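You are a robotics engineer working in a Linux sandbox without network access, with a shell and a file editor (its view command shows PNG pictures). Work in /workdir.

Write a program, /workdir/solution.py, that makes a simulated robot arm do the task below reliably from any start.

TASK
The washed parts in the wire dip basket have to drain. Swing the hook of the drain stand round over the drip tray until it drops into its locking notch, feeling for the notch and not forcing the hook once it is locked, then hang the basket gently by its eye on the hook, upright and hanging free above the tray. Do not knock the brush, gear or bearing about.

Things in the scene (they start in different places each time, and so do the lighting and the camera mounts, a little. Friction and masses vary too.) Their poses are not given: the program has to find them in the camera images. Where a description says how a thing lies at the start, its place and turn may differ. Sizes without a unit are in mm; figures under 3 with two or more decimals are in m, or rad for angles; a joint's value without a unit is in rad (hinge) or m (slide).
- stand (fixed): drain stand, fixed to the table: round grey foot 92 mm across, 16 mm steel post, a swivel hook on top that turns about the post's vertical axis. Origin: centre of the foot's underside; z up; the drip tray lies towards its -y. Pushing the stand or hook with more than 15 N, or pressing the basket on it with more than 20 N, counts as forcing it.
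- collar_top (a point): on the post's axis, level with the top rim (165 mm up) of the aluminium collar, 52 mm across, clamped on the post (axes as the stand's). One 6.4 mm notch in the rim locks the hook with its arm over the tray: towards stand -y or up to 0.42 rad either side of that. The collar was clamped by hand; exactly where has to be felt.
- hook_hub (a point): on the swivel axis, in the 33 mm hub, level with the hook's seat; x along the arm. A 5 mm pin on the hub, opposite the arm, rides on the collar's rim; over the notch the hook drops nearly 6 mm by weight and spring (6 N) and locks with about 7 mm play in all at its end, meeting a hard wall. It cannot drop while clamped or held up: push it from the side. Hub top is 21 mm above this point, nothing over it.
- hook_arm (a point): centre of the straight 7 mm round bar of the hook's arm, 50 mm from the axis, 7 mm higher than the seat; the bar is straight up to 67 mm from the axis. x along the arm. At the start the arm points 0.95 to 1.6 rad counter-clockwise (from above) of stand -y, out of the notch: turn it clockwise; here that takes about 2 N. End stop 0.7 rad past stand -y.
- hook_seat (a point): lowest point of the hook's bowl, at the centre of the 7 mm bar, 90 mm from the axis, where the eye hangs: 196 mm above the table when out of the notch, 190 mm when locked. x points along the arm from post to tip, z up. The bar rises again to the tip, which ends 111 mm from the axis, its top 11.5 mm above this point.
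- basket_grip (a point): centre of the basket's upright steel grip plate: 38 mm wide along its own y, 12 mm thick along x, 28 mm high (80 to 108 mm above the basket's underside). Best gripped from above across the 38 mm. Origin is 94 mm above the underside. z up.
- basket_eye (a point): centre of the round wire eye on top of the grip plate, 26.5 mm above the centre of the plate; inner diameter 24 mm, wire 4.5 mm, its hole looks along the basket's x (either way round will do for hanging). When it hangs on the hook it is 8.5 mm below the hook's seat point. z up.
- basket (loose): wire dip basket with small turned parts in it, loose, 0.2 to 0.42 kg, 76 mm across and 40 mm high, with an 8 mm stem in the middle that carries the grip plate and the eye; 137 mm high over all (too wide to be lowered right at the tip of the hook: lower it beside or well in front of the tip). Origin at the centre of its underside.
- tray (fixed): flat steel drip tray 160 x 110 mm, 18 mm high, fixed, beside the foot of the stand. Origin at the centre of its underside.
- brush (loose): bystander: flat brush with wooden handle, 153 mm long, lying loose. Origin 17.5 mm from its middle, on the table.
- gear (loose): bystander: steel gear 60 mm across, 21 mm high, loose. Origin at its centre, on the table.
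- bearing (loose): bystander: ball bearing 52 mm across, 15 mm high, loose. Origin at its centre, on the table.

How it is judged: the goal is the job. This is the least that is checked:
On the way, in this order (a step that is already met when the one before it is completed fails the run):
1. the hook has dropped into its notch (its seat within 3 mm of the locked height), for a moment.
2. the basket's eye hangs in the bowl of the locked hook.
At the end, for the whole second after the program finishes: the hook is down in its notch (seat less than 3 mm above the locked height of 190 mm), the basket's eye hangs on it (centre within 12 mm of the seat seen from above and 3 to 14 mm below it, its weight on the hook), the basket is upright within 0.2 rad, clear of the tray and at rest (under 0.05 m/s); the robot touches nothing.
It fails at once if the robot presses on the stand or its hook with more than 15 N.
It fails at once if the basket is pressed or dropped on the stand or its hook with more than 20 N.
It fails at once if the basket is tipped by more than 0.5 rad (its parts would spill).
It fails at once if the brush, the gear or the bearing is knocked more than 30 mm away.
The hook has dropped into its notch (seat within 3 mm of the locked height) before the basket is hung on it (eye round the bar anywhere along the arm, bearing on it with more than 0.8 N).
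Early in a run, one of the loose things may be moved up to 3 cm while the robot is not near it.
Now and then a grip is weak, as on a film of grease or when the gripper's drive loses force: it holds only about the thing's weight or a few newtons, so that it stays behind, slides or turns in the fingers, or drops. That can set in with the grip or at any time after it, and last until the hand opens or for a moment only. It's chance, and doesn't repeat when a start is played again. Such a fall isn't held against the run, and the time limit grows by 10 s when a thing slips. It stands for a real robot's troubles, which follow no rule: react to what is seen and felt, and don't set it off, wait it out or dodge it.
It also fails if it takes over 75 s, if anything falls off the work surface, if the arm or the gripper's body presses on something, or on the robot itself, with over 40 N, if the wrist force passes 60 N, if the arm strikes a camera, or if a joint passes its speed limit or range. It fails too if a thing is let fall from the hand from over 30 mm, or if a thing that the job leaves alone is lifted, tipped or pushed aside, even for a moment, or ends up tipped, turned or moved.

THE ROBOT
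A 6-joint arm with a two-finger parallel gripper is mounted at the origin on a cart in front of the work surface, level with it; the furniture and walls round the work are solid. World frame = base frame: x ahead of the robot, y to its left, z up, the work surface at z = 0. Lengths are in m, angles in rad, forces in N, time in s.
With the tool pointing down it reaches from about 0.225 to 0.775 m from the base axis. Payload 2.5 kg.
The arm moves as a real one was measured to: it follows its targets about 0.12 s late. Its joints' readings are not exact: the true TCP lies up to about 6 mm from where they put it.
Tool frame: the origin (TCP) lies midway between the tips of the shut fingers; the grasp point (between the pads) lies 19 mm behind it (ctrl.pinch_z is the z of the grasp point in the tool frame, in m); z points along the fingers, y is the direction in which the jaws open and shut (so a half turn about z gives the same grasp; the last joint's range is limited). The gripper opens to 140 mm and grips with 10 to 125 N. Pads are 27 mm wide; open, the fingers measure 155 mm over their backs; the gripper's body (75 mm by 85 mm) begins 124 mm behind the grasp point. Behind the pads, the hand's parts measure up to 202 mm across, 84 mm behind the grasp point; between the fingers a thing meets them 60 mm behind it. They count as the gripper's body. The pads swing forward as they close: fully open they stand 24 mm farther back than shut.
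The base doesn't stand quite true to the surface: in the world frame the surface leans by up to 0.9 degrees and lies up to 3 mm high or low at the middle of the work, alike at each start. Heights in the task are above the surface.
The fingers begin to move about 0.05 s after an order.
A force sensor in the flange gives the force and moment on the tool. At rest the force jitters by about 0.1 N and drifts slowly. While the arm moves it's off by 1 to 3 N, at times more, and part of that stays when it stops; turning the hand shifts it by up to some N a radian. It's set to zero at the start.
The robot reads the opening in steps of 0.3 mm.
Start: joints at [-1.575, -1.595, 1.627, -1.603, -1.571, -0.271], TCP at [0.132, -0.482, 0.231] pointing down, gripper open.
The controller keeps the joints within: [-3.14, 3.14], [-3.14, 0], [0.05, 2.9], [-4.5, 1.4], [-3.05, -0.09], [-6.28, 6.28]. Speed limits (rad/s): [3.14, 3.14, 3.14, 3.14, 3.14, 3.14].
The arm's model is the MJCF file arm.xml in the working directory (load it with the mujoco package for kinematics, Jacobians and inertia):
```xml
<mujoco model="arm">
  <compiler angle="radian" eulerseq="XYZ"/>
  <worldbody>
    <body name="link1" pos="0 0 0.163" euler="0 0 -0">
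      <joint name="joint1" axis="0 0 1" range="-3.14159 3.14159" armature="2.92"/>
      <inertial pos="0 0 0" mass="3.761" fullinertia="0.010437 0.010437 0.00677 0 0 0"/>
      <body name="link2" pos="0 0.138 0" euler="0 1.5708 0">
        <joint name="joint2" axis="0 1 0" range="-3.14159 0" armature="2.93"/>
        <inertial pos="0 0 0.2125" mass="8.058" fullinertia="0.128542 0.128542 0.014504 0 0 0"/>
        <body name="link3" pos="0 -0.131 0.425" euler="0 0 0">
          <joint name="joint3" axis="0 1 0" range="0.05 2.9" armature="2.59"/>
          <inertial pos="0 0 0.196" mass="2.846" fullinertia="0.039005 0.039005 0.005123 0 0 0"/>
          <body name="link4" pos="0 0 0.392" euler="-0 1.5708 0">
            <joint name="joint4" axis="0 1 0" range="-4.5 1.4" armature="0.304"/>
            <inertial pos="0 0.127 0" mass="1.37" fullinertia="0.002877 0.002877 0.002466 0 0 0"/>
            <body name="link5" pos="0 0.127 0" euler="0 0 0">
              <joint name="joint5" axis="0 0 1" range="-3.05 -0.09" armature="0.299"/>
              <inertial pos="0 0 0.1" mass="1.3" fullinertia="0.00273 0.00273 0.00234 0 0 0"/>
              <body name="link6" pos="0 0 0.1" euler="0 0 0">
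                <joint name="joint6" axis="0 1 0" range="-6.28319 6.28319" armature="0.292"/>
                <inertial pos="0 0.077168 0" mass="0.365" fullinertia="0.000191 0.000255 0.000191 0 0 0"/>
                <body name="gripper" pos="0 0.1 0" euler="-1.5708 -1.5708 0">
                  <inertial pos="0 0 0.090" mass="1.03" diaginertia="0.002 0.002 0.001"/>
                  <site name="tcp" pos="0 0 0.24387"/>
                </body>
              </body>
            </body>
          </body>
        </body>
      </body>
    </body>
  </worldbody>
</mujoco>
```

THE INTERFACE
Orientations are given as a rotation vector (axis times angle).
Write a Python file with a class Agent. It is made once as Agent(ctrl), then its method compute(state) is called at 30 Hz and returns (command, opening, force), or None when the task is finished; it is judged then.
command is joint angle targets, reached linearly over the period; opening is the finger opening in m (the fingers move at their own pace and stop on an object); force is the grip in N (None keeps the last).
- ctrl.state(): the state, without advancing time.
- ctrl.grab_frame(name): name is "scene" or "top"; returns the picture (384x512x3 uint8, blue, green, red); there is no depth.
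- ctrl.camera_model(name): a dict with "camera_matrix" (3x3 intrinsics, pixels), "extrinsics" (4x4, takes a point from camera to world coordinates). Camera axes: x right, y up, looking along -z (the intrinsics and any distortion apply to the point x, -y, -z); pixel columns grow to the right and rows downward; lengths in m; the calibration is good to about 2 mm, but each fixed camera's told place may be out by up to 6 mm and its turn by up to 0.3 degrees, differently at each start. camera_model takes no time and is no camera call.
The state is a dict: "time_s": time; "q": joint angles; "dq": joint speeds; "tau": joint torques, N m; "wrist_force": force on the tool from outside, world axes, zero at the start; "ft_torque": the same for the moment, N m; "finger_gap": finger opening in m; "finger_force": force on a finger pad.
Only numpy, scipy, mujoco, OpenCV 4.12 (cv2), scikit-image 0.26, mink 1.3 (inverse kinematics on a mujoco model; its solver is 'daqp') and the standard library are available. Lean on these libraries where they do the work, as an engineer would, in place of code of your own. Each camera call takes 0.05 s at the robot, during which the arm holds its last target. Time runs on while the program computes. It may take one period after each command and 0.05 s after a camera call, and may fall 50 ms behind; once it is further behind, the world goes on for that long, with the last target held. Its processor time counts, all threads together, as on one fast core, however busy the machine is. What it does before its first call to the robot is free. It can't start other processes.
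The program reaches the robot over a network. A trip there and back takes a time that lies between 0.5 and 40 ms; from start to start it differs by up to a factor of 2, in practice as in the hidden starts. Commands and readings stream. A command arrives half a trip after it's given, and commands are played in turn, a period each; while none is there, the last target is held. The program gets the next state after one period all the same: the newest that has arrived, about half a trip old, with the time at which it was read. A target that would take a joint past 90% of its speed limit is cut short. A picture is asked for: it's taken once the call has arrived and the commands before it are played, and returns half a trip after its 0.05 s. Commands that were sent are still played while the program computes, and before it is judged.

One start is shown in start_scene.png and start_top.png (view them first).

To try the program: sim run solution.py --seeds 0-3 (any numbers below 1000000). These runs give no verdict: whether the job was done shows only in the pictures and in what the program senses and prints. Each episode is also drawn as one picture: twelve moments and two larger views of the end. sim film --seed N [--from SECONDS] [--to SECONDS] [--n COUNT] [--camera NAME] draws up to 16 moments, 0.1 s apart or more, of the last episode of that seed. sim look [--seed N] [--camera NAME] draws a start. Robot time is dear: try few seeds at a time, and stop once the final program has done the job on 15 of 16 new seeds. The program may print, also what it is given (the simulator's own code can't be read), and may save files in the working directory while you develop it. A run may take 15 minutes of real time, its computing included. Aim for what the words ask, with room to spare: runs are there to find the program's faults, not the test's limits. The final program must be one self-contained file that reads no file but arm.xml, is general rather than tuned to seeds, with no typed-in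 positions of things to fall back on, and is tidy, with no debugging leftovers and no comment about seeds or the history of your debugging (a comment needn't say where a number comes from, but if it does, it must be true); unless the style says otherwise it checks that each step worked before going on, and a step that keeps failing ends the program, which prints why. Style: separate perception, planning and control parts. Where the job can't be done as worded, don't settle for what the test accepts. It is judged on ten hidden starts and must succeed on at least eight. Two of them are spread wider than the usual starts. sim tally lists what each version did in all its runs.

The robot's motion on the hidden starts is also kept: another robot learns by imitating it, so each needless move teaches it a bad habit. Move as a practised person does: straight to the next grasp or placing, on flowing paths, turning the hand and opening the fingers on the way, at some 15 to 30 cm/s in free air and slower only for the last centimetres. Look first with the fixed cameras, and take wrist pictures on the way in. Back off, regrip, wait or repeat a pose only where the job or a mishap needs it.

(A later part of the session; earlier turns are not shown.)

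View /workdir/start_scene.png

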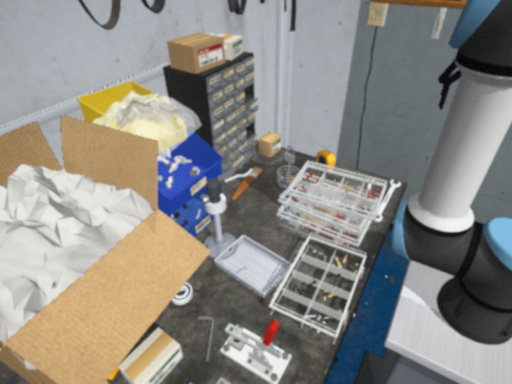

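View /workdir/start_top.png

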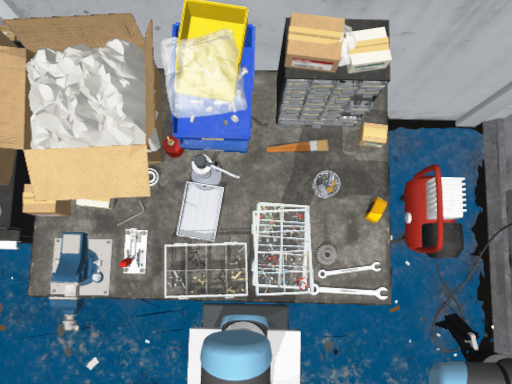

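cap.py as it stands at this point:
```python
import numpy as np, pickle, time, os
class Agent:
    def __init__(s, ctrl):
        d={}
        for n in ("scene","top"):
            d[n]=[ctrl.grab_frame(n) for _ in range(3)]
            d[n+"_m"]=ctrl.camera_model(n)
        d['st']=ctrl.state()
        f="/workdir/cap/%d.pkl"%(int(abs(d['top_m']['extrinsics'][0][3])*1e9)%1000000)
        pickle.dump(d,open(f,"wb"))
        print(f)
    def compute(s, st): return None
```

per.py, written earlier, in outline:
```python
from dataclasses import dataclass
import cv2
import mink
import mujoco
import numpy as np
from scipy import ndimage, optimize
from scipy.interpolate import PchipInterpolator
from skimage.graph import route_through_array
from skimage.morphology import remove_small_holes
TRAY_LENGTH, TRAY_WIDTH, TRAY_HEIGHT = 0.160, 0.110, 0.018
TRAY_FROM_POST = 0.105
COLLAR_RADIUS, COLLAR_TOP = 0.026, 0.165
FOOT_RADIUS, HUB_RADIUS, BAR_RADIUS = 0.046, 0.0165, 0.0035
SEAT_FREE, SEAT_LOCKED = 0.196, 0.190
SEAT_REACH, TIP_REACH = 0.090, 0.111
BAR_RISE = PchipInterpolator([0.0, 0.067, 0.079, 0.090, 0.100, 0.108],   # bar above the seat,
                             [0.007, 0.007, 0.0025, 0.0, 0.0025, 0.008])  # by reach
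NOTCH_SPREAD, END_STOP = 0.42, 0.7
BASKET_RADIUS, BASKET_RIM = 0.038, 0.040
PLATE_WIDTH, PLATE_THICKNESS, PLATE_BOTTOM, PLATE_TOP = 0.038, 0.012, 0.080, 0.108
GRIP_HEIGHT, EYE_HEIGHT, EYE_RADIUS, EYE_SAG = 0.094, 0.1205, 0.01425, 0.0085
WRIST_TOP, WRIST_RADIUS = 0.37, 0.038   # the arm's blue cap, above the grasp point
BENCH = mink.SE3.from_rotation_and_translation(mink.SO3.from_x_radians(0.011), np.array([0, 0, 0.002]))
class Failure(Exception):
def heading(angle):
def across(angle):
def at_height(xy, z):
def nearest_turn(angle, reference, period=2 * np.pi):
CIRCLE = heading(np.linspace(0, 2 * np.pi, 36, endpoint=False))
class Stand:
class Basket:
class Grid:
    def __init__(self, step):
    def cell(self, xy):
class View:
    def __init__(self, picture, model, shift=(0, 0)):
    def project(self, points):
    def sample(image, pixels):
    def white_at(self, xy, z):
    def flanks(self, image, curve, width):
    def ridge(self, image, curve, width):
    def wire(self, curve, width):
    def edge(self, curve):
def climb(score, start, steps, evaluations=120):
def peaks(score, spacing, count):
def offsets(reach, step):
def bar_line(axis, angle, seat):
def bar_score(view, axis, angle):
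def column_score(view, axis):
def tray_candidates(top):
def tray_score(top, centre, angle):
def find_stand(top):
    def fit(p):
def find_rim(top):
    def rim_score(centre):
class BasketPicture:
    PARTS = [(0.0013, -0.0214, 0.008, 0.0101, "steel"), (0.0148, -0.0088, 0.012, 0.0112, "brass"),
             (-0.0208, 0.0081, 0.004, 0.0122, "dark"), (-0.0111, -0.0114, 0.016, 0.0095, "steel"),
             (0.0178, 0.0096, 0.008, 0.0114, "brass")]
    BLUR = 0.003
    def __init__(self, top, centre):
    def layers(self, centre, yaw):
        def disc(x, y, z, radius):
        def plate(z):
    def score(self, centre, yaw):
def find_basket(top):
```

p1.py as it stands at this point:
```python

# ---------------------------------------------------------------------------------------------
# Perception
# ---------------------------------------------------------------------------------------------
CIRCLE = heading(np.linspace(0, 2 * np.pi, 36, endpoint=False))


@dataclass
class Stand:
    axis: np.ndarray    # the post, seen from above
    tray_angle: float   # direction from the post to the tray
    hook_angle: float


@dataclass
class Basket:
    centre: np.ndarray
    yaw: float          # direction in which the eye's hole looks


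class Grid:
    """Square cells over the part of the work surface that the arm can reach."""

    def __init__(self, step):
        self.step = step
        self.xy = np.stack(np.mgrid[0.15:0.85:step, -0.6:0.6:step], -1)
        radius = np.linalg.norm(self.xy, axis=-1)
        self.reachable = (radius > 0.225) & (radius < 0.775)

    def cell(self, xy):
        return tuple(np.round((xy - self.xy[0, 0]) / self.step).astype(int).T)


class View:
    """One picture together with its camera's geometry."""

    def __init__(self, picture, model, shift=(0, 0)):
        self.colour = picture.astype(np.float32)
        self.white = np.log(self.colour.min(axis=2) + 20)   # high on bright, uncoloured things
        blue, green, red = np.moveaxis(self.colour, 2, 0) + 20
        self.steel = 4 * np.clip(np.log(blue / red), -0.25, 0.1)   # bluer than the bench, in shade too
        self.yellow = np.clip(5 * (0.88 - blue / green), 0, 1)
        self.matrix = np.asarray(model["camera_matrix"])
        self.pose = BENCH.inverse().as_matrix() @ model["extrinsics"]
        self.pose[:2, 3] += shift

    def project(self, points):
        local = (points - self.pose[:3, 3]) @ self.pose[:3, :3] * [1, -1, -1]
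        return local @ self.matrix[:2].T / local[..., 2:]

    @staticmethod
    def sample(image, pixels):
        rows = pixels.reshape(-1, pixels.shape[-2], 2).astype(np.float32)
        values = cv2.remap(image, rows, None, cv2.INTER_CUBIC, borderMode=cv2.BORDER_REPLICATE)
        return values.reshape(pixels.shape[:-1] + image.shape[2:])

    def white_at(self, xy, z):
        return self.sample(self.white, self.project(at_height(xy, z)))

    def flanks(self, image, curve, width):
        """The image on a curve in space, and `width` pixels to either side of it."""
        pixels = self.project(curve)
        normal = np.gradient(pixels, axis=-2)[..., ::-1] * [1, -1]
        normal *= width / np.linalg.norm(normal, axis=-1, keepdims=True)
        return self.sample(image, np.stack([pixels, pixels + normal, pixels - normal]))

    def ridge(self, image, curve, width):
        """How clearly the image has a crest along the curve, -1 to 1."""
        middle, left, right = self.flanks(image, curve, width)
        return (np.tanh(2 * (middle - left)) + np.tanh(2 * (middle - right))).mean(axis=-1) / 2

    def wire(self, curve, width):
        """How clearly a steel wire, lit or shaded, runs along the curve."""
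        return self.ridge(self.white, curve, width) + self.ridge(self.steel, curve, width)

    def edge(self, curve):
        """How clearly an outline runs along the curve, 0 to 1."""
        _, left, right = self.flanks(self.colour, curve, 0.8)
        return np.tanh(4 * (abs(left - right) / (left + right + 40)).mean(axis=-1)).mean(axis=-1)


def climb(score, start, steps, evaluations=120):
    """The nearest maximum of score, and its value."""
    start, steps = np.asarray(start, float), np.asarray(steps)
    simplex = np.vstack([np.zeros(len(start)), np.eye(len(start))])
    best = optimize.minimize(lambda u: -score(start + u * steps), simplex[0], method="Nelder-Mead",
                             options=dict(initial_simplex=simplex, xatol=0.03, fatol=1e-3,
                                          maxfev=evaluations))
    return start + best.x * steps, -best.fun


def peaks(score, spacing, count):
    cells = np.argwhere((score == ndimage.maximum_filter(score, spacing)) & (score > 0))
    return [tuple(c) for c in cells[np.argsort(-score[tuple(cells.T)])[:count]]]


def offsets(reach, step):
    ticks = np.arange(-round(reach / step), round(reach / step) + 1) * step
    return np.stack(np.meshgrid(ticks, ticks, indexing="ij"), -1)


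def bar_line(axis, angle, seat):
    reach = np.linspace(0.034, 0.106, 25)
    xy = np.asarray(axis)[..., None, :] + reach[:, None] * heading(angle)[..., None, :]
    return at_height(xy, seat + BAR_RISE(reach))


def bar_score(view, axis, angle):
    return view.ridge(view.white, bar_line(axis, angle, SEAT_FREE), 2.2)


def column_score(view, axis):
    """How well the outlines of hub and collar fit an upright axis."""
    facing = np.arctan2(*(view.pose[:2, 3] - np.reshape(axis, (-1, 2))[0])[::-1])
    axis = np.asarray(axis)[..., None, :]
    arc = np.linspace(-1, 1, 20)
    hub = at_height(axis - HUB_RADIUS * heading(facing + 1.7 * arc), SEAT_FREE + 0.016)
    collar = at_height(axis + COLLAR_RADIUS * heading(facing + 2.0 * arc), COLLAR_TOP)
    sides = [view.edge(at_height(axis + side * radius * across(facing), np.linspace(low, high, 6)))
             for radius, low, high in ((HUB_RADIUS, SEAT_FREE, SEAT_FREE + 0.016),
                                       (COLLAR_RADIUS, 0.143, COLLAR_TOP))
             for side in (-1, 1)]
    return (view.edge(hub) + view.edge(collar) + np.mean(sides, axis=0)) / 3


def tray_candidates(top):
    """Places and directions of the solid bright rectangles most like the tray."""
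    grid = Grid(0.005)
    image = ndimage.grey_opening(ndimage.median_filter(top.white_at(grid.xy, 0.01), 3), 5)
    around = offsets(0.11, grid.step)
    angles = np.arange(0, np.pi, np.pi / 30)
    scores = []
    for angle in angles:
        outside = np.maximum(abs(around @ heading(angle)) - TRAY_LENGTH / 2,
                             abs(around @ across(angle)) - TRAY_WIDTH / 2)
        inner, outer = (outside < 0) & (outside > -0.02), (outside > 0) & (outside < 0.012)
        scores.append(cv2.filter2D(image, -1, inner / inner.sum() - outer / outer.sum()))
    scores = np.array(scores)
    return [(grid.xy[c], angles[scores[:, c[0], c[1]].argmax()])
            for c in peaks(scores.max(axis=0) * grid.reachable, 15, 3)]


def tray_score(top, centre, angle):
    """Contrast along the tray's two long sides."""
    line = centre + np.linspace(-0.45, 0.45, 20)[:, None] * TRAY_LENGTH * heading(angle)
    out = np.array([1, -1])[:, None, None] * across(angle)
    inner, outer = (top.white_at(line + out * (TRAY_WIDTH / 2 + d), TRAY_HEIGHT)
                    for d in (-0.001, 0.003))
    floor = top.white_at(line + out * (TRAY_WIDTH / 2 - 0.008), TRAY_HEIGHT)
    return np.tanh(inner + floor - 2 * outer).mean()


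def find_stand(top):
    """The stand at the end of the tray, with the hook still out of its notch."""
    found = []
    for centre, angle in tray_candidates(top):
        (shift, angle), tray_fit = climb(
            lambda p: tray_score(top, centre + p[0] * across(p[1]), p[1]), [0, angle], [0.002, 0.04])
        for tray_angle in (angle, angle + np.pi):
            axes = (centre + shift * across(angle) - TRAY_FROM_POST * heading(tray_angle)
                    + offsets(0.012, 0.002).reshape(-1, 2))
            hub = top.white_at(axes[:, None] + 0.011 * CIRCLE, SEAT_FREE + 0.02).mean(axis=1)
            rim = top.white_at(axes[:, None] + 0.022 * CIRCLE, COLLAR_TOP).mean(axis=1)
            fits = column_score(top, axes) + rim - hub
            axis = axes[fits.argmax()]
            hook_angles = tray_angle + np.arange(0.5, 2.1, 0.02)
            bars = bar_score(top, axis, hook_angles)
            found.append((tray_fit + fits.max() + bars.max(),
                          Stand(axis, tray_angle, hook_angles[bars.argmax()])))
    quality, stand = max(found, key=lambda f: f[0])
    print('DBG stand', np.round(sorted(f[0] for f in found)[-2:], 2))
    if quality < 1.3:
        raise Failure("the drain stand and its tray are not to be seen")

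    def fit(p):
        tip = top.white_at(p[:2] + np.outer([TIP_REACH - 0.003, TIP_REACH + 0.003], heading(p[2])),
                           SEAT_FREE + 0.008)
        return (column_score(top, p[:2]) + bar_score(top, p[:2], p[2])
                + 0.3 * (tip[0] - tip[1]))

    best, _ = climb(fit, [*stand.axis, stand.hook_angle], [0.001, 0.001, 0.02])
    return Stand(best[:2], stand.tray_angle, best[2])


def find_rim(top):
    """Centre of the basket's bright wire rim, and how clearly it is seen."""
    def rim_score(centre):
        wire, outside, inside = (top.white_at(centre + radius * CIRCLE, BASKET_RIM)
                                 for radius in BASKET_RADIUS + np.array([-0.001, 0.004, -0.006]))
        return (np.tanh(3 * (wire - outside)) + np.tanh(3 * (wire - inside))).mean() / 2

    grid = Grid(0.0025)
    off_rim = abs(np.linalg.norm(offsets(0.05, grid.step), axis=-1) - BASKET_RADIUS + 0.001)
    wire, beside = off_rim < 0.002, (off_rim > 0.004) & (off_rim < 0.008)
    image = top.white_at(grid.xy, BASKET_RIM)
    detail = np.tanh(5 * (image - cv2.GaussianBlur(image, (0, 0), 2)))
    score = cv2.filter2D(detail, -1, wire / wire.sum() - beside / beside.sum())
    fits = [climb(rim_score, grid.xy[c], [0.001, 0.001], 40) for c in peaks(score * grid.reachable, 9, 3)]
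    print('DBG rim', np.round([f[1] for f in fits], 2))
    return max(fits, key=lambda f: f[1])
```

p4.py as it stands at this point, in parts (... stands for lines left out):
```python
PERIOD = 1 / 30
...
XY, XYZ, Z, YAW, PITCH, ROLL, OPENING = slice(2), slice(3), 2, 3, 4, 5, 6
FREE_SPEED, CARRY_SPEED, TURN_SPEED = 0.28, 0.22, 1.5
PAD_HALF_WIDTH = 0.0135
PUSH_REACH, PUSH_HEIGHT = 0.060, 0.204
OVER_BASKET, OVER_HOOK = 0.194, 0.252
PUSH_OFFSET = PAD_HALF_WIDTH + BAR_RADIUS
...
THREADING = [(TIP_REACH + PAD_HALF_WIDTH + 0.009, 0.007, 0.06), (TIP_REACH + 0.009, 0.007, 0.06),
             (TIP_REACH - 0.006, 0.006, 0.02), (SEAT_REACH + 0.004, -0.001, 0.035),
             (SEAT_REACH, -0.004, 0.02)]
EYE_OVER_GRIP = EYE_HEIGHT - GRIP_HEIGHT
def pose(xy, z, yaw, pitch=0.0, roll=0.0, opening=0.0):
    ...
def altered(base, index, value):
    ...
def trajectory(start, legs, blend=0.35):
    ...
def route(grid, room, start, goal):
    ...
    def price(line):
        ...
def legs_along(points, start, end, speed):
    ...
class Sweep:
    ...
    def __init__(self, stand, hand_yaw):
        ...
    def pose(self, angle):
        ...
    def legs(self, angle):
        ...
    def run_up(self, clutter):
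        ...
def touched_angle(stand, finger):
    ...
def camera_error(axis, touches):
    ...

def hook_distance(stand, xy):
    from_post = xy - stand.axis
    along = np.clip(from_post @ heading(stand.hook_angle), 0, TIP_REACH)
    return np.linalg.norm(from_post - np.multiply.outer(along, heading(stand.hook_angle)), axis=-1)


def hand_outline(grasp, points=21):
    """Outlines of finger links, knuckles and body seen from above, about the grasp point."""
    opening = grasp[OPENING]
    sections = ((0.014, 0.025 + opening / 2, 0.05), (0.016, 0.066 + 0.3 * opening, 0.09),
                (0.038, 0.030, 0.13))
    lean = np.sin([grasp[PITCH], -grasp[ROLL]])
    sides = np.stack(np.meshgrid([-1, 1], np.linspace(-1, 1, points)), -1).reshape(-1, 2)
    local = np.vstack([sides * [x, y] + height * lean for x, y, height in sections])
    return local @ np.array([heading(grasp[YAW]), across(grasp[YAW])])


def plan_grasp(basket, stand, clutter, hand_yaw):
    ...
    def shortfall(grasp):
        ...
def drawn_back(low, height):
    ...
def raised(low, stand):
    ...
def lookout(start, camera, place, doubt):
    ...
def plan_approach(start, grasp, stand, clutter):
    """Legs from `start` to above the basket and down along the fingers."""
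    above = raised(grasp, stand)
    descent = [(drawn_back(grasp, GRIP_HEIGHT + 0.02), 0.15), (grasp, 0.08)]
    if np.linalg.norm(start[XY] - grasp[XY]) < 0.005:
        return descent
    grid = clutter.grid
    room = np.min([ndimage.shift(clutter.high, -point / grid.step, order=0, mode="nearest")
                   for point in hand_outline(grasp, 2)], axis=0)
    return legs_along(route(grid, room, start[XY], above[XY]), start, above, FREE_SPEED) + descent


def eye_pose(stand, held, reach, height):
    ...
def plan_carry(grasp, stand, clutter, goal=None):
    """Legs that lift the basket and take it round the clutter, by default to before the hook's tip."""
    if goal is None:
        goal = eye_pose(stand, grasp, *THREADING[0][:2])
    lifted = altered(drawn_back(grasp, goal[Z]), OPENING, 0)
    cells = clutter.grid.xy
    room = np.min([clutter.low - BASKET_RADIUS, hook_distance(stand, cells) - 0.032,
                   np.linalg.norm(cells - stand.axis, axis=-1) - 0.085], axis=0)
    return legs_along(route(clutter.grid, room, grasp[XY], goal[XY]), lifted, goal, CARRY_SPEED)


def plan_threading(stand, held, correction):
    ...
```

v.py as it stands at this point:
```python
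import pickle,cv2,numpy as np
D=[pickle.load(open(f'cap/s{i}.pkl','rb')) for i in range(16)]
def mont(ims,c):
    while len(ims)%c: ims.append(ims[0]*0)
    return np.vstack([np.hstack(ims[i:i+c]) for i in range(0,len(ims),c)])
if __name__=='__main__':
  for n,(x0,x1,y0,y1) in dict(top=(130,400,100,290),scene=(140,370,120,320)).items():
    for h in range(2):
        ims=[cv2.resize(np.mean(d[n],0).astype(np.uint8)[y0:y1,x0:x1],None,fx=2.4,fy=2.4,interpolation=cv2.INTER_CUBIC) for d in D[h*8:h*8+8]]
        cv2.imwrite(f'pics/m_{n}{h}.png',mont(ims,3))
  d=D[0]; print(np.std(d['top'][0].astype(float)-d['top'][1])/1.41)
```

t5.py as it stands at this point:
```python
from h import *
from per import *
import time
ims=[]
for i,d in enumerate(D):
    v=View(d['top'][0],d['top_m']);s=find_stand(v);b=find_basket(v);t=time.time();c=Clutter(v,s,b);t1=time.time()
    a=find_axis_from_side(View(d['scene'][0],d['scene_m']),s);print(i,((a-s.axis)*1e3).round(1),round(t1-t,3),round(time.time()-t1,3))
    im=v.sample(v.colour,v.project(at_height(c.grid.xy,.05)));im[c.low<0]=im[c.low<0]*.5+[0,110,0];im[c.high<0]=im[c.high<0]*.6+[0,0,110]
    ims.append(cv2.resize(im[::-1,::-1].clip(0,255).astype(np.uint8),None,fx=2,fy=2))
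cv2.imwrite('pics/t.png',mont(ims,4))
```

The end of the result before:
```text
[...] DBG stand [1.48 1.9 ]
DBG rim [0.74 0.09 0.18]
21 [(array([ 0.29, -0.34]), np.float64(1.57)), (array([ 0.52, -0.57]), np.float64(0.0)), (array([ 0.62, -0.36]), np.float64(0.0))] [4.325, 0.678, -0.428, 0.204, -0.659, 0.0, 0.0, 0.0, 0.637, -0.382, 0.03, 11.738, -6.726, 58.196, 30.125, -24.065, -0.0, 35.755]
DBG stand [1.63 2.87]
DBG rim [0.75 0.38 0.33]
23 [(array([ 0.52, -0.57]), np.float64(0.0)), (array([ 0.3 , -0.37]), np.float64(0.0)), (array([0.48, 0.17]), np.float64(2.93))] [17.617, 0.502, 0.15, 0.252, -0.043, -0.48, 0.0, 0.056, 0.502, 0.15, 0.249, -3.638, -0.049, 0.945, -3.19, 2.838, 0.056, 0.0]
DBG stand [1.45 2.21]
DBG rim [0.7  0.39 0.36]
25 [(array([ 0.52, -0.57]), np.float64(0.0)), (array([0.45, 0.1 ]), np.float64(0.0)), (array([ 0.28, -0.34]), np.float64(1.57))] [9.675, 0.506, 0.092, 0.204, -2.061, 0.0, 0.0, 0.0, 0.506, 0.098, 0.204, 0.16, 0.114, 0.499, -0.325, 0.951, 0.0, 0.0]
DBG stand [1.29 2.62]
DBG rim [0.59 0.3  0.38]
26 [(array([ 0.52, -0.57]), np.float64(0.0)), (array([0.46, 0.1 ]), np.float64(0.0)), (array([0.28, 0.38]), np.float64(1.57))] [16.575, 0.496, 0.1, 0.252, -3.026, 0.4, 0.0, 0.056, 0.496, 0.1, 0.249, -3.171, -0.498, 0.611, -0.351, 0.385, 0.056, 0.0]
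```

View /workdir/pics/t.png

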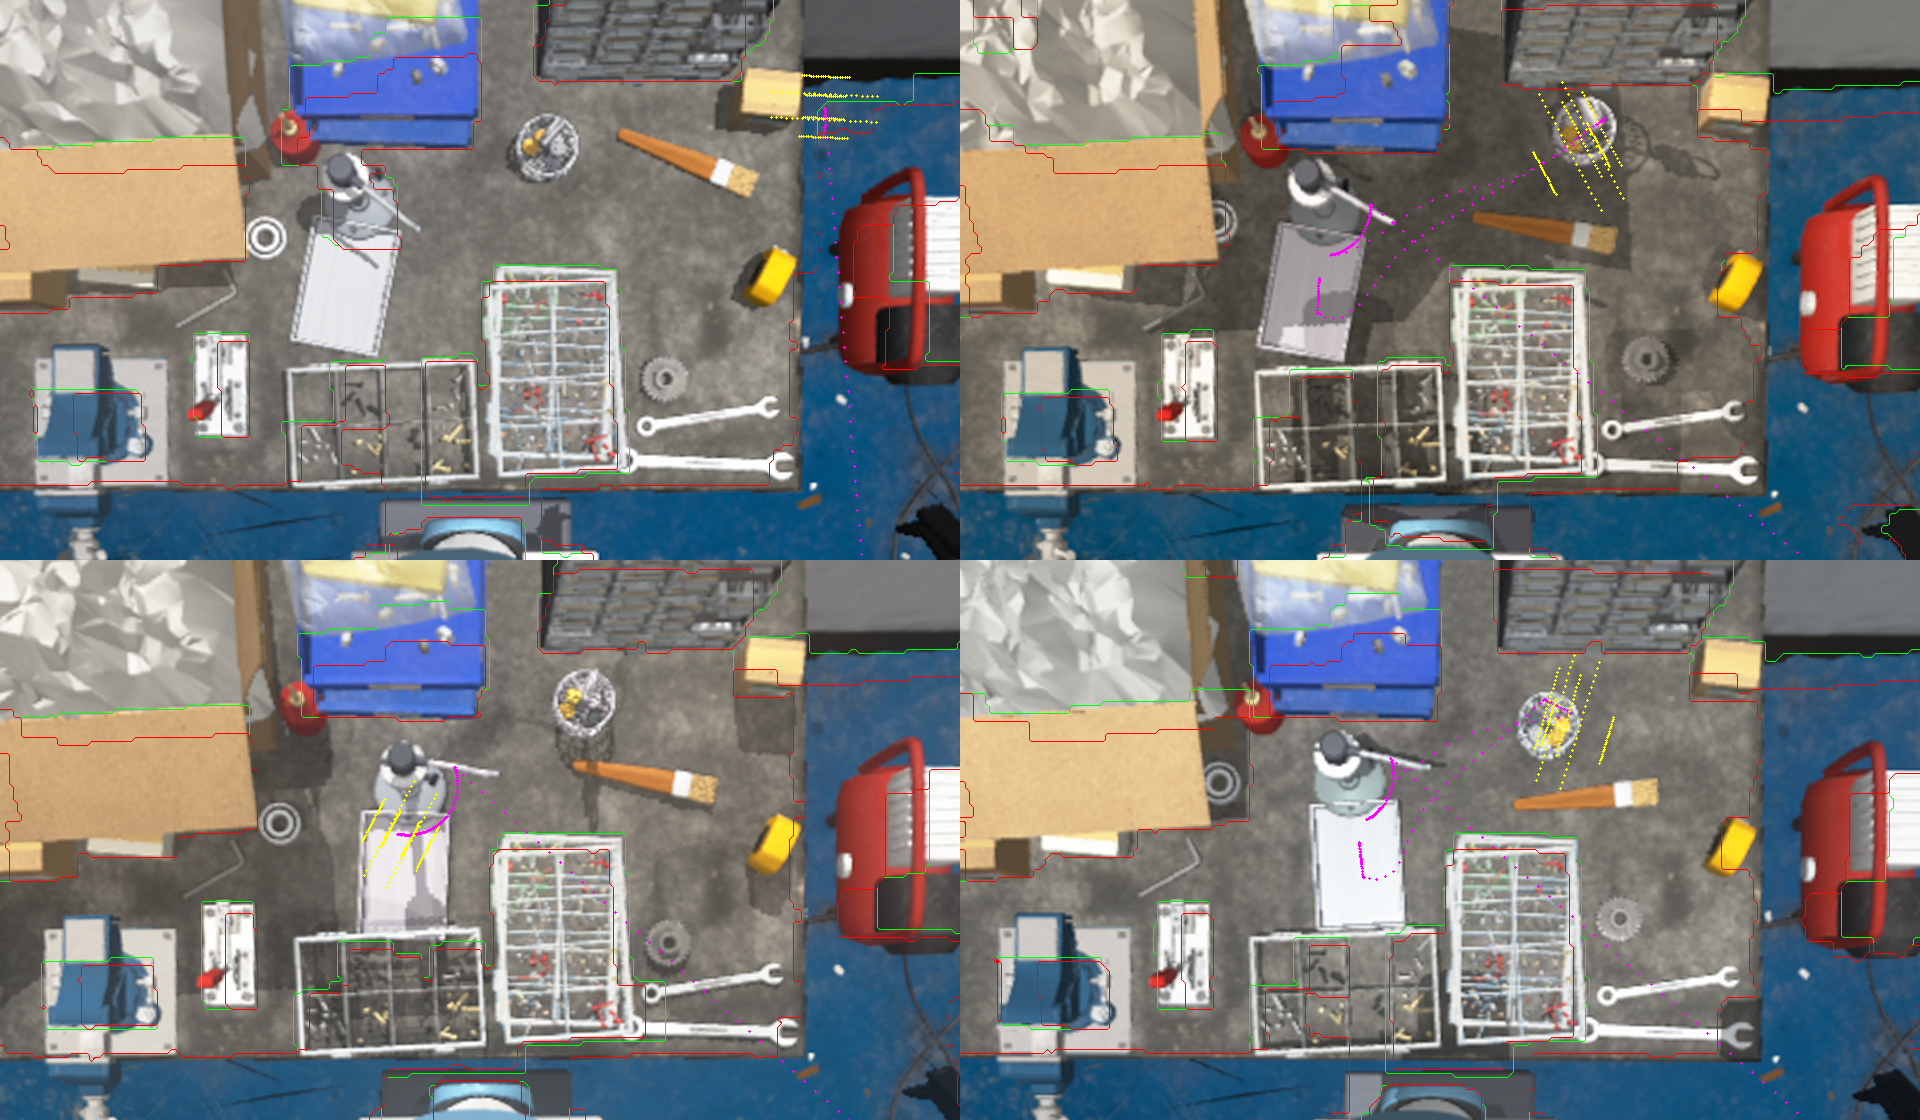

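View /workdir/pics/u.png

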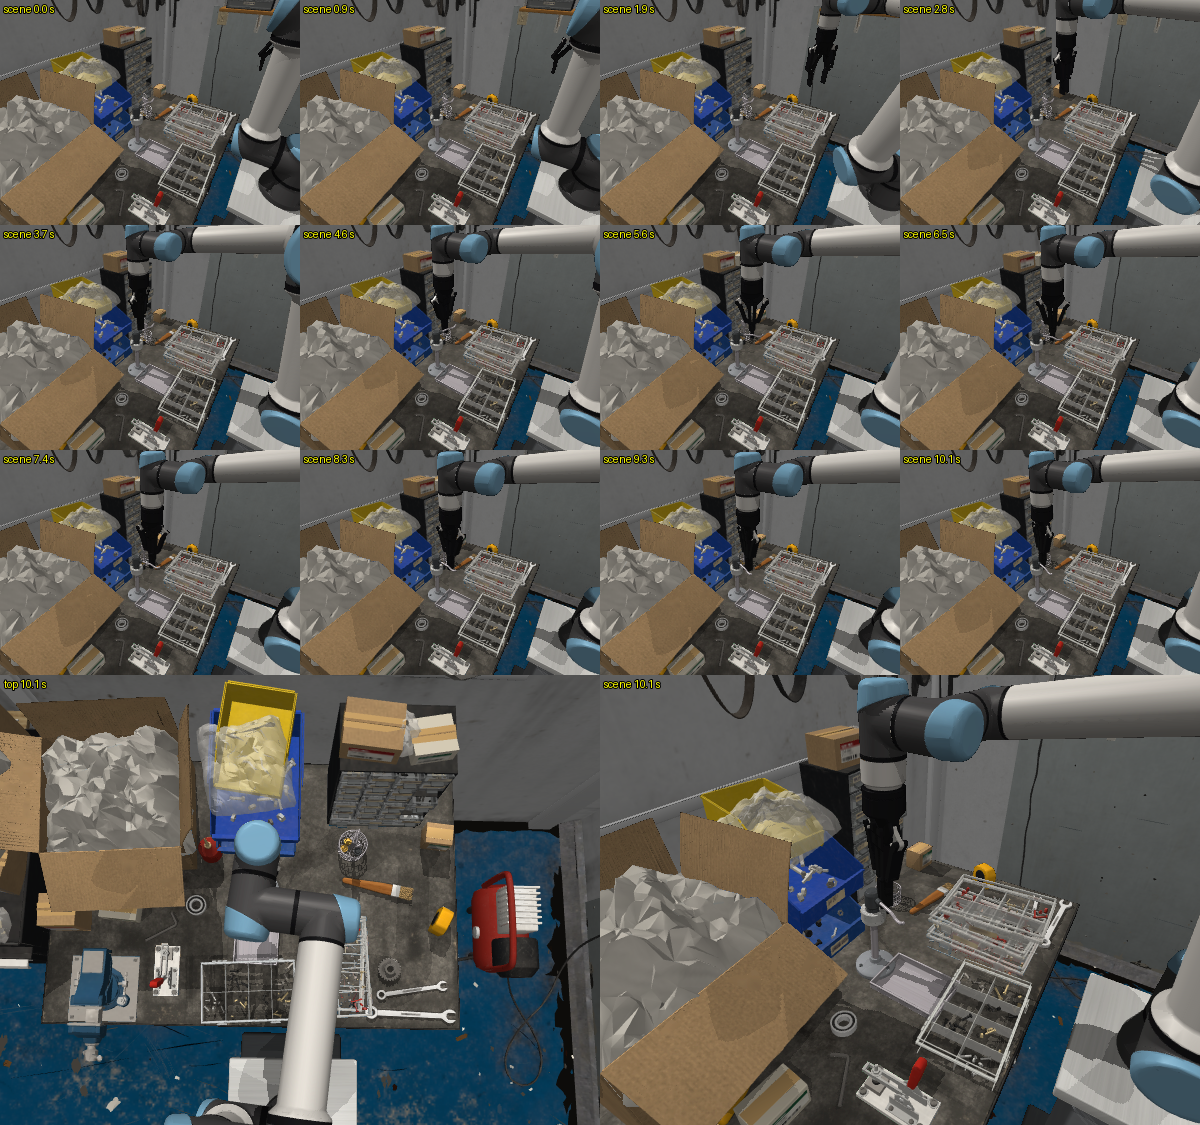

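```bash
cd /workdir; python3 - <<'E'
def rep(s,a,b):
    assert a in s,a
    return s.replace(a,b)
s=open('p1.py').read()
a=s.index('def tray_candidates');b=s.index('def tray_score')
s=s[:a]+'''def tray_candidates(top):
    """Places and directions of the solid bright strips most like the tray."""
    grid = Grid(0.006)
    image = ndimage.grey_opening(cv2.medianBlur(top.white_at(grid.xy, 0.01), 3), 4)
    around = offsets(0.11, grid.step)

    def contrast(outward, half_depth, half_span):
        outside = np.where(abs(around @ across(outward)) < half_span, around @ heading(outward) - half_depth, 1)
        inner, outer = (outside < 0) & (outside > -0.02), (outside > 0) & (outside < 0.012)
        return np.tanh(2 * cv2.filter2D(image, -1, inner / inner.sum() - outer / outer.sum()))

    angles = np.arange(24) * np.pi / 24
    scores = np.array([
        2 * np.minimum(*(contrast(a + turn, TRAY_WIDTH / 2, TRAY_LENGTH / 2) for turn in (np.pi / 2, -np.pi / 2)))
        + sum(contrast(a + turn, TRAY_LENGTH / 2, TRAY_WIDTH / 2) for turn in (0, np.pi)) / 2
        for a in angles])
    return [(grid.xy[c], angles[scores[:, c[0], c[1]].argmax()])
            for c in peaks(scores.max(axis=0) * grid.reachable, 15, 3)]


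'''+s[b:]
s=rep(s,'return np.tanh(inner + floor - 2 * outer).mean()','return np.tanh(inner + floor - 2 * outer).mean(axis=1).min()')
s=rep(s,"Contrast along the tray's two long sides.","Contrast along the fainter of the tray's two long sides.")
s=rep(s,'''            axes = (centre + shift * across(angle) - TRAY_FROM_POST * heading(tray_angle)
                    + offsets(0.012, 0.002).reshape(-1, 2))
''','''            near = np.mgrid[-0.026:0.027:0.002, -0.008:0.009:0.002].reshape(2, -1).T
            axes = (centre + shift * across(angle) - TRAY_FROM_POST * heading(tray_angle)
                    + near @ [heading(angle), across(angle)])
''')
s=rep(s,'+ rim - hub','+ np.tanh(rim - hub)')
s=rep(s,'quality < 1.3','quality < 1.6')
open('p1.py','w').write(s)
s=open('p4.py').read()
a=s.index('    opening = grasp[OPENING]\n');b=s.index('    lean = np.sin')
s=s[:a]+'''    sections = ((0.016, 0.031 + grasp[OPENING] / 2, 0.06), (0.019, 0.068, 0.14), (0.038, 0.030, 0.13))
'''+s[b:]
s=rep(s,'''                   for point in hand_outline(grasp, 2)], axis=0)
''','''                   for point in hand_outline(grasp, 2)], axis=0)
    # Clutter may be low enough to pass over; the stand is known not to be.
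    room = np.minimum(np.maximum(room, -0.01), 3 * room_from_stand(stand, grid.xy))
''')
s=rep(s,'''    cells = clutter.grid.xy
    room = np.min([clutter.low - BASKET_RADIUS, hook_distance(stand, cells) - 0.032,
                   np.linalg.norm(cells - stand.axis, axis=-1) - 0.085], axis=0)
''','''    room = np.minimum(clutter.low - BASKET_RADIUS, room_from_stand(stand, clutter.grid.xy))
''')
s=rep(s,'def hand_outline','''def room_from_stand(stand, xy):
    """Room between a hand at `xy` and the hook or the collar with its clamping screw."""
    return np.minimum(hook_distance(stand, xy) - 0.032, np.linalg.norm(xy - stand.axis, axis=-1) - 0.08)


def hand_outline''')
open('p4.py','w').write(s)
E
cat p0.py p1.py p2.py p3.py p4.py p5.py > per.py
sed -i 's/range(3)/range(1)/' cap.py; sim run cap.py --seeds 100-139 > log.txt; python3 - <<'E'
import re,os
for s,f in re.findall(r'seed (\d+):.*?(/workdir/cap/\d+.pkl)',open('log.txt').read(),re.S): os.rename(f,'cap/s%s.pkl'%s)
E
cat > t10.py <<'E'
import sys,pickle,io,contextlib,glob,time
from per import *
def starts():
    for i in [*range(16),*range(100,140)]:
        d=pickle.load(open(f'cap/s{i}.pkl','rb'));yield i,View(d['top'][0],d['top_m']),View(d['scene'][0],d['scene_m'])
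    for i in range(20,28):
        P=pickle.load(open(f'cap/r{i}.pkl','rb'))[1];yield i,View(*P[0][2:4]),View(*P[1][2:4])
if __name__=='__main__':
  for i,v,sc in starts():
    o=io.StringIO()
    with contextlib.redirect_stdout(o):
        t=time.time()
        try: S=find_stand(v)
        except Failure as e: print('FAIL')
        t=time.time()-t;b=find_basket(v);a=find_axis_from_side(sc,S)
    print(i,S.axis.round(3),'%.2f %.2f'%(S.tray_angle-np.pi,S.hook_angle-S.tray_angle),((a-S.axis)*1e3).round(),o.getvalue().replace('\n','').replace('DBG',''),round(t,2))
  L,pics,st=pickle.load(open('x0.pkl','rb'));ims=[]
  for k,z,o in((2,.2,.07),(4,.148,.037)):
    v=View(*pics[k]['scene'],(2.8,1.4));c=np.array([.6195,-.1204]);yaw=5.4323;z+=.0188-.001
    u0=v.project(at_height(c,z+.08)).round();im=cv2.resize(cv2.getRectSubPix(pics[k]['scene'][0],(101,101),tuple(u0)),None,fx=8,fy=8,interpolation=cv2.INTER_CUBIC)
    for x,y,h in((.0135,o/2+.0075,-.017),(0.016, 0.031 + o / 2, 0.06), (0.019, 0.068, 0.14), (0.038, 0.030, 0.13)):
        Q=np.array([at_height(c+i*x*heading(yaw)+j*y*across(yaw),z+h) for i,j in((1,1),(1,-1),(-1,-1),(-1,1))]);cv2.polylines(im,[((v.project(Q)-u0+50.5)*8).astype(np.int32)],True,(0,0,255))
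    ims.append(im)
  cv2.imwrite('pics/t.png',np.hstack(ims))
E
python3 t10.py
```

View /workdir/pics/t.png

```text
0 [0.594 0.117] -0.18 1.47 [-8. -5.]  stand [1.37 2.52] rim [0.71 0.18 0.33] basket [ 0.6175 -0.1029  5.4093] 1.43 [ 1.4 -0.2] 0.25
1 [0.588 0.178] 0.18 1.46 [ 5. -4.]  stand [1.53 2.36] rim [0.73 0.34 0.33] basket [ 0.6232 -0.0699  3.2433] 1.22 [ 0.6 -0.3] 0.28
2 [0.582 0.121] -0.19 1.35 [-11.   7.]  stand [1.3  2.41] rim [0.72 0.37 0.34] basket [ 0.6696 -0.1191  2.1839] 1.52 [1.  0.3] 0.35
3 [0.572 0.109] 0.02 1.22 [3. 4.]  stand [1.33 2.72] rim [0.7  0.33 0.3 ] basket [ 0.6575 -0.1155  4.9447] 1.38 [-0.4  0.4] 0.25
4 [0.595 0.14 ] -0.07 1.44 [ 9. -5.]  stand [1.04 2.12] rim [0.78 0.27 0.33] basket [ 0.6075 -0.2178  3.3113] 1.6 [-0.3  0.3] 0.29
5 [0.595 0.167] -0.12 1.41 [ 9. -4.]  stand [1.31 2.66] rim [0.79 0.23 0.36] basket [ 0.5306 -0.2473  1.5996] 1.45 [-0.7 -0.1] 0.25
6 [0.588 0.122] -0.06 1.00 [ 7. -2.]  stand [1.38 2.49] rim [0.73 0.25 0.29] basket [ 0.582  -0.2417  2.8276] 1.64 [ 0.1 -0.2] 0.21
7 [0.59  0.176] 0.01 1.04 [-6.  2.]  stand [1.12 2.28] rim [0.78 0.34 0.28] basket [ 0.6306 -0.2594  5.4193] 1.33 [ 0.2 -0.8] 0.32
8 [0.579 0.182] 0.11 1.11 [ 8. -3.]  stand [1.36 2.76] rim [0.84 0.34 0.26] basket [ 0.5118 -0.2873  5.4813] 1.55 [ 0.5 -0.6] 0.22
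9 [0.606 0.137] 0.13 1.24 [-10.  -2.]  stand [1.89 2.5 ] rim [0.76 0.06 0.33] basket [ 0.6019 -0.1496  4.4139] 1.46 [0.4 0.1] 0.23
10 [0.601 0.154] -0.12 1.48 [ 2. -4.]  stand [1.37 2.42] rim [0.76 0.36 0.35] basket [ 0.6668 -0.0767  5.8761] 1.45 [ 0.9 -0.2] 0.29
11 [0.566 0.137] -0.21 1.21 [ 4. -1.]  stand [1.45 2.76] rim [0.71 0.4  0.32] basket [ 0.5367 -0.2342  1.797 ] 1.49 [-0.2 -0.2] 0.31
12 [0.577 0.184] -0.15 0.98 [ 1. -5.]  stand [1.31 2.48] rim [0.72 0.39 0.25] basket [ 0.6394 -0.1361  4.4017] 1.44 [ 0.6 -0.3] 0.3
13 [0.602 0.174] -0.13 1.17 [-5. -6.]  stand [1.46 2.58] rim [0.73 0.24 0.3 ] basket [ 0.5512 -0.2829  4.854 ] 1.45 [ 0.5 -0.8] 0.33
14 [0.596 0.132] 0.16 1.41 [ 3. -6.]  stand [1.38 2.6 ] rim [0.81 0.33 0.36] basket [ 0.678  -0.0664  2.6504] 1.49 [0.2 0.6] 0.3
15 [0.592 0.172] -0.19 1.47 [-5. -4.]  stand [1.17 2.44] rim [0.82 0.33 0.25] basket [ 0.5644 -0.2164  2.5305] 1.59 [-0.5 -0.5] 0.35
100 [0.594 0.131] -0.16 1.59 [9. 1.]  stand [1.23 2.36] rim [0.71 0.38 0.3 ] basket [ 0.5852 -0.1359  4.7012] 1.48 [ 0.8 -0.3] 0.37
101 [0.601 0.124] 0.03 1.49 [6. 4.]  stand [1.58 2.53] rim [0.76 0.26 0.35] basket [ 0.6045 -0.1554  3.0616] 1.4 [-0.5 -0.2] 0.27
102 [0.58  0.151] 0.06 0.89 [-8. -4.]  stand [1.18 1.78] rim [0.7  0.32 0.3 ] basket [ 0.6394 -0.1934  3.9955] 1.44 [ 0.3 -0.3] 0.24
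103 [0.578 0.122] 0.15 1.27 [ -0. -16.]  stand [1.31 2.58] rim [0.82 0.31 0.36] basket [ 0.576  -0.2091  5.6402] 1.4 [ 1. -0.] 0.22
104 [0.59  0.157] -0.15 1.00 [ 8. -1.]  stand [1.58 2.37] rim [0.63 0.39 0.31] basket [ 0.6574 -0.1494  4.5787] 1.29 [-0.3 -0.2] 0.25
105 [0.596 0.194] 0.01 1.30 [  2. -18.]  stand [1.57 2.71] rim [0.75 0.38 0.28] basket [ 0.6468 -0.184   0.6878] 1.31 [ 0.1 -0.4] 0.4
106 [0.599 0.09 ] -0.03 1.38 [ 9. -2.]  stand [1.29 2.53] rim [0.55 0.38 0.32] basket [ 0.6593 -0.1529  6.196 ] 1.64 [ 0.3 -0.4] 0.24
107 [0.592 0.132] 0.12 1.07 [4. 3.]  stand [2.02 2.69] rim [0.72 0.24 0.31] basket [ 0.5651 -0.305   3.6584] 1.68 [-0.3 -0.3] 0.22
108 [0.599 0.146] -0.02 1.26 [-4. -1.]  stand [1.42 2.72] rim [0.79 0.24 0.38] basket [ 0.5704 -0.257   5.1292] 1.51 [ 0.3 -0.6] 0.29
109 [0.587 0.15 ] -0.06 1.60 [ 2. 16.]  stand [1.47 2.84] rim [0.75 0.36 0.15] basket [ 0.5971 -0.1673  5.137 ] 1.48 [ 0.2 -0.1] 0.28
110 [0.59  0.139] 0.01 1.29 [7. 0.]  stand [1.28 2.68] rim [0.65 0.38 0.27] basket [ 0.5829 -0.1232  5.0295] 1.58 [0.6 0.1] 0.37
111 [0.573 0.101] 0.09 1.14 [-1.  2.]  stand [1.46 2.42] rim [0.73 0.32 0.31] basket [ 0.5843 -0.2201  1.7001] 1.23 [ 2.9 -0.1] 0.34
112 [0.573 0.178] -0.20 1.00 [  5. -11.]  stand [1.28 2.53] rim [0.72 0.21 0.33] basket [ 0.6399 -0.1146  3.9159] 1.47 [ 0.2 -0.7] 0.38
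113 [0.575 0.107] 0.02 1.31 [-4. -3.]  stand [1.17 2.43] rim [0.82 0.29 0.31] basket [ 0.5813 -0.0593  1.8848] 1.57 [0.3 0.5] 0.31
114 [0.58  0.148] 0.09 1.06 [9. 9.]  stand [1.44 2.56] rim [0.77 0.31 0.17] basket [ 0.6055 -0.1897  3.5111] 1.61 [0.3 0. ] 0.36
115 [0.59  0.147] 0.12 1.06 [10. -9.]  stand [1.6  2.54] rim [0.78 0.21 0.29] basket [ 0.5761 -0.2446  1.0092] 1.56 [ 0.9 -0.1] 0.35
116 [0.572 0.178] 0.18 1.15 [ 1. -4.]  stand [1.2  2.42] rim [0.78 0.33 0.24] basket [ 0.6076 -0.0897  3.7275] 1.51 [ 0.1 -0.8] 0.38
117 [0.595 0.127] -0.07 1.53 [-5. -5.]  stand [1.5  2.39] rim [0.76 0.35 0.3 ] basket [ 0.6539 -0.1386  1.8234] 1.4 [ 1.  -0.2] 0.36
118 [0.598 0.18 ] -0.09 0.97 [-5.  1.]  stand [1.45 2.57] rim [0.8  0.23 0.37] basket [ 0.5943 -0.0473  2.2803] 1.55 [ 0.6 -0.2] 0.35
119 [0.603 0.153] -0.17 1.07 [ -2. -14.]  stand [1.51 2.81] rim [0.74 0.23 0.37] basket [ 0.6554 -0.1627  3.6357] 1.5 [ 0.1 -0.4] 0.34
120 [0.596 0.089] 0.06 0.98 [ 6. -2.]  stand [1.88 2.57] rim [0.75 0.18 0.27] basket [ 0.6361 -0.23    3.3267] 1.47 [-0.1 -0. ] 0.22
121 [0.584 0.113] 0.02 1.50 [ 1. 10.]  stand [1.2  2.42] rim [0.63 0.45 0.36] basket [ 0.6773 -0.1771  3.1289] 1.49 [ 0.3 -1. ] 0.22
122 [0.591 0.099] -0.06 0.91 [2. 6.]  stand [1.06 2.32] rim [0.83 0.34 0.37] basket [ 0.6066 -0.1757  5.8458] 1.33 [ 0.3 -0.7] 0.26
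123 [0.595 0.165] -0.14 1.30 [ -5. -11.]  stand [1.42 2.53] rim [0.76 0.35 0.24] basket [ 0.5908 -0.2096  0.764 ] 1.45 [ 1.3 -0.9] 0.29
124 [0.604 0.165] 0.10 1.16 [-4.  3.]  stand [1.38 2.74] rim [0.79 0.33 0.34] basket [ 0.6849 -0.2089  4.5259] 1.4 [ 0.1 -0.2] 0.35
125 [0.594 0.137] -0.02 1.24 [ 6. -8.]  stand [0.99 1.99] rim [0.85 0.22 0.31] basket [ 0.6836 -0.1445  0.7097] 1.27 [0.4 0. ] 0.3
126 [0.568 0.178] 0.22 1.45 [3. 2.]  stand [1.59 2.63] rim [0.78 0.31 0.35] basket [ 0.6888 -0.1364  0.6664] 1.4 [ 0.8 -0.2] 0.28
127 [0.573 0.115] 0.18 1.52 [-5. -7.]  stand [1.24 2.38] rim [0.62 0.32 0.31] basket [ 5.9640e-01 -1.1000e-03  5.5776e+00] 1.48 [0.3 1. ] 0.27
128 [0.59  0.136] -0.01 1.50 [-2.  2.]  stand [1.48 2.57] rim [0.71 0.25 0.33] basket [ 0.6494 -0.2296  1.6747] 1.41 [0.2 0.3] 0.36
129 [0.579 0.113] 0.15 1.09 [ 7. -9.]  stand [1.49 2.26] rim [0.68 0.22 0.37] basket [ 0.5994 -0.2765  3.9549] 1.37 [0.3 0.1] 0.32
130 [0.584 0.102] -0.03 1.22 [-4. -5.]  stand [1.36 2.58] rim [0.77 0.38 0.15] basket [ 0.6085 -0.0808  2.8817] 1.42 [ 0.2 -0.5] 0.37
131 [0.589 0.147] -0.13 1.46 [1. 5.]  stand [1.59 2.52] rim [0.69 0.36 0.29] basket [ 0.6389 -0.0906  1.5284] 1.45 [1.2 0.1] 0.41
132 [0.577 0.162] 0.18 1.57 [-5. -2.]  stand [1.47 2.49] rim [0.7  0.43 0.19] basket [ 0.6317 -0.2963  5.8701] 1.47 [ 0.8 -1.2] 0.27
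133 [0.606 0.143] 0.05 1.42 [ 2. -4.]  stand [1.35 2.38] rim [0.76 0.17 0.38] basket [ 0.589  -0.2443  1.1278] 1.48 [0.5 0.2] 0.32
134 [0.601 0.13 ] 0.12 1.34 [-4.  7.]  stand [1.47 2.65] rim [0.83 0.3  0.29] basket [ 0.4877 -0.2589  2.0584] 1.39 [0.7 0.3] 0.31
135 [0.589 0.14 ] 0.20 1.31 [4. 8.]  stand [1.2 2.2] rim [0.64 0.38 0.32] basket [ 0.6516 -0.2586  6.2526] 1.25 [ 0.7 -1.3] 0.3
136 [0.577 0.105] -0.07 1.31 [  2. -10.]  stand [1.15 2.42] rim [0.81 0.34 0.27] basket [ 0.5857 -0.1597  0.5139] 1.47 [ 0.  -0.7] 0.34
137 [0.591 0.148] 0.04 1.52 [ 2. -2.]  stand [1.52 2.6 ] rim [0.75 0.36 0.29] basket [ 0.6035 -0.2215  4.9648] 1.59 [ 0.3 -0.4] 0.28
138 [0.588 0.16 ] 0.16 1.20 [-5.  3.]  stand [1.27 2.51] rim [0.75 0.27 0.32] basket [ 0.5076 -0.2606  5.4929] 1.45 [ 0.9 -0.6] 0.28
139 [0.584 0.141] -0.05 0.88 [3. 3.]  stand [0.98 2.02] rim [0.74 0.36 0.32] basket [ 0.4887 -0.2642  1.5927] 1.54 [ 1.5 -0.4] 0.3
20 [0.575 0.129] 0.04 1.35 [ 3. -4.]  stand [1.58 2.36] rim [0.7  0.32 0.3 ] basket [ 0.6065 -0.1419  0.7543] 1.45 [ 0.6 -0.8] 0.4
21 [0.601 0.154] -0.26 1.18 [  1. -14.]  stand [1.26 1.9 ] rim [0.74 0.09 0.18] basket [ 0.6709 -0.0868  0.8724] 1.38 [ 0.4 -0.4] 0.34
22 [0.592 0.146] -0.02 1.43 [-8.  6.]  stand [1.18 2.2 ] rim [0.73 0.24 0.12] basket [ 0.5409 -0.2543  0.7453] 1.58 [ 0.1 -0.2] 0.36
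23 [0.594 0.148] -0.18 1.24 [-5.  1.]  stand [1.38 2.82] rim [0.75 0.38 0.33] basket [ 0.6928 -0.1834  2.0556] 1.64 [1.  0.4] 0.3
24 [0.573 0.137] 0.04 1.39 [ 6. -3.]  stand [1.19 2.32] rim [0.83 0.23 0.26] basket [ 0.6087 -0.1349  2.7345] 1.58 [ 0.6 -0.4] 0.34
25 [0.569 0.09 ] -0.03 1.43 [-4. -2.]  stand [1.27 2.22] rim [0.7  0.39 0.36] basket [ 0.6769 -0.1326  1.2853] 1.49 [0.8 0.2] 0.25
26 [0.577 0.106] -0.07 1.42 [ 5. 19.]  stand [0.99 1.81] rim [0.59 0.3  0.38] basket [ 0.6489 -0.1377  4.4144] 1.6 [ 0.2 -0.1] 0.5
27 [0.594 0.145] -0.00 1.15 [-4.  8.]  stand [1.12 2.29] rim [0.75 0.14 0.26] basket [ 0.6632 -0.1767  3.3693] 1.4 [-0.1  0.3] 0.48
```

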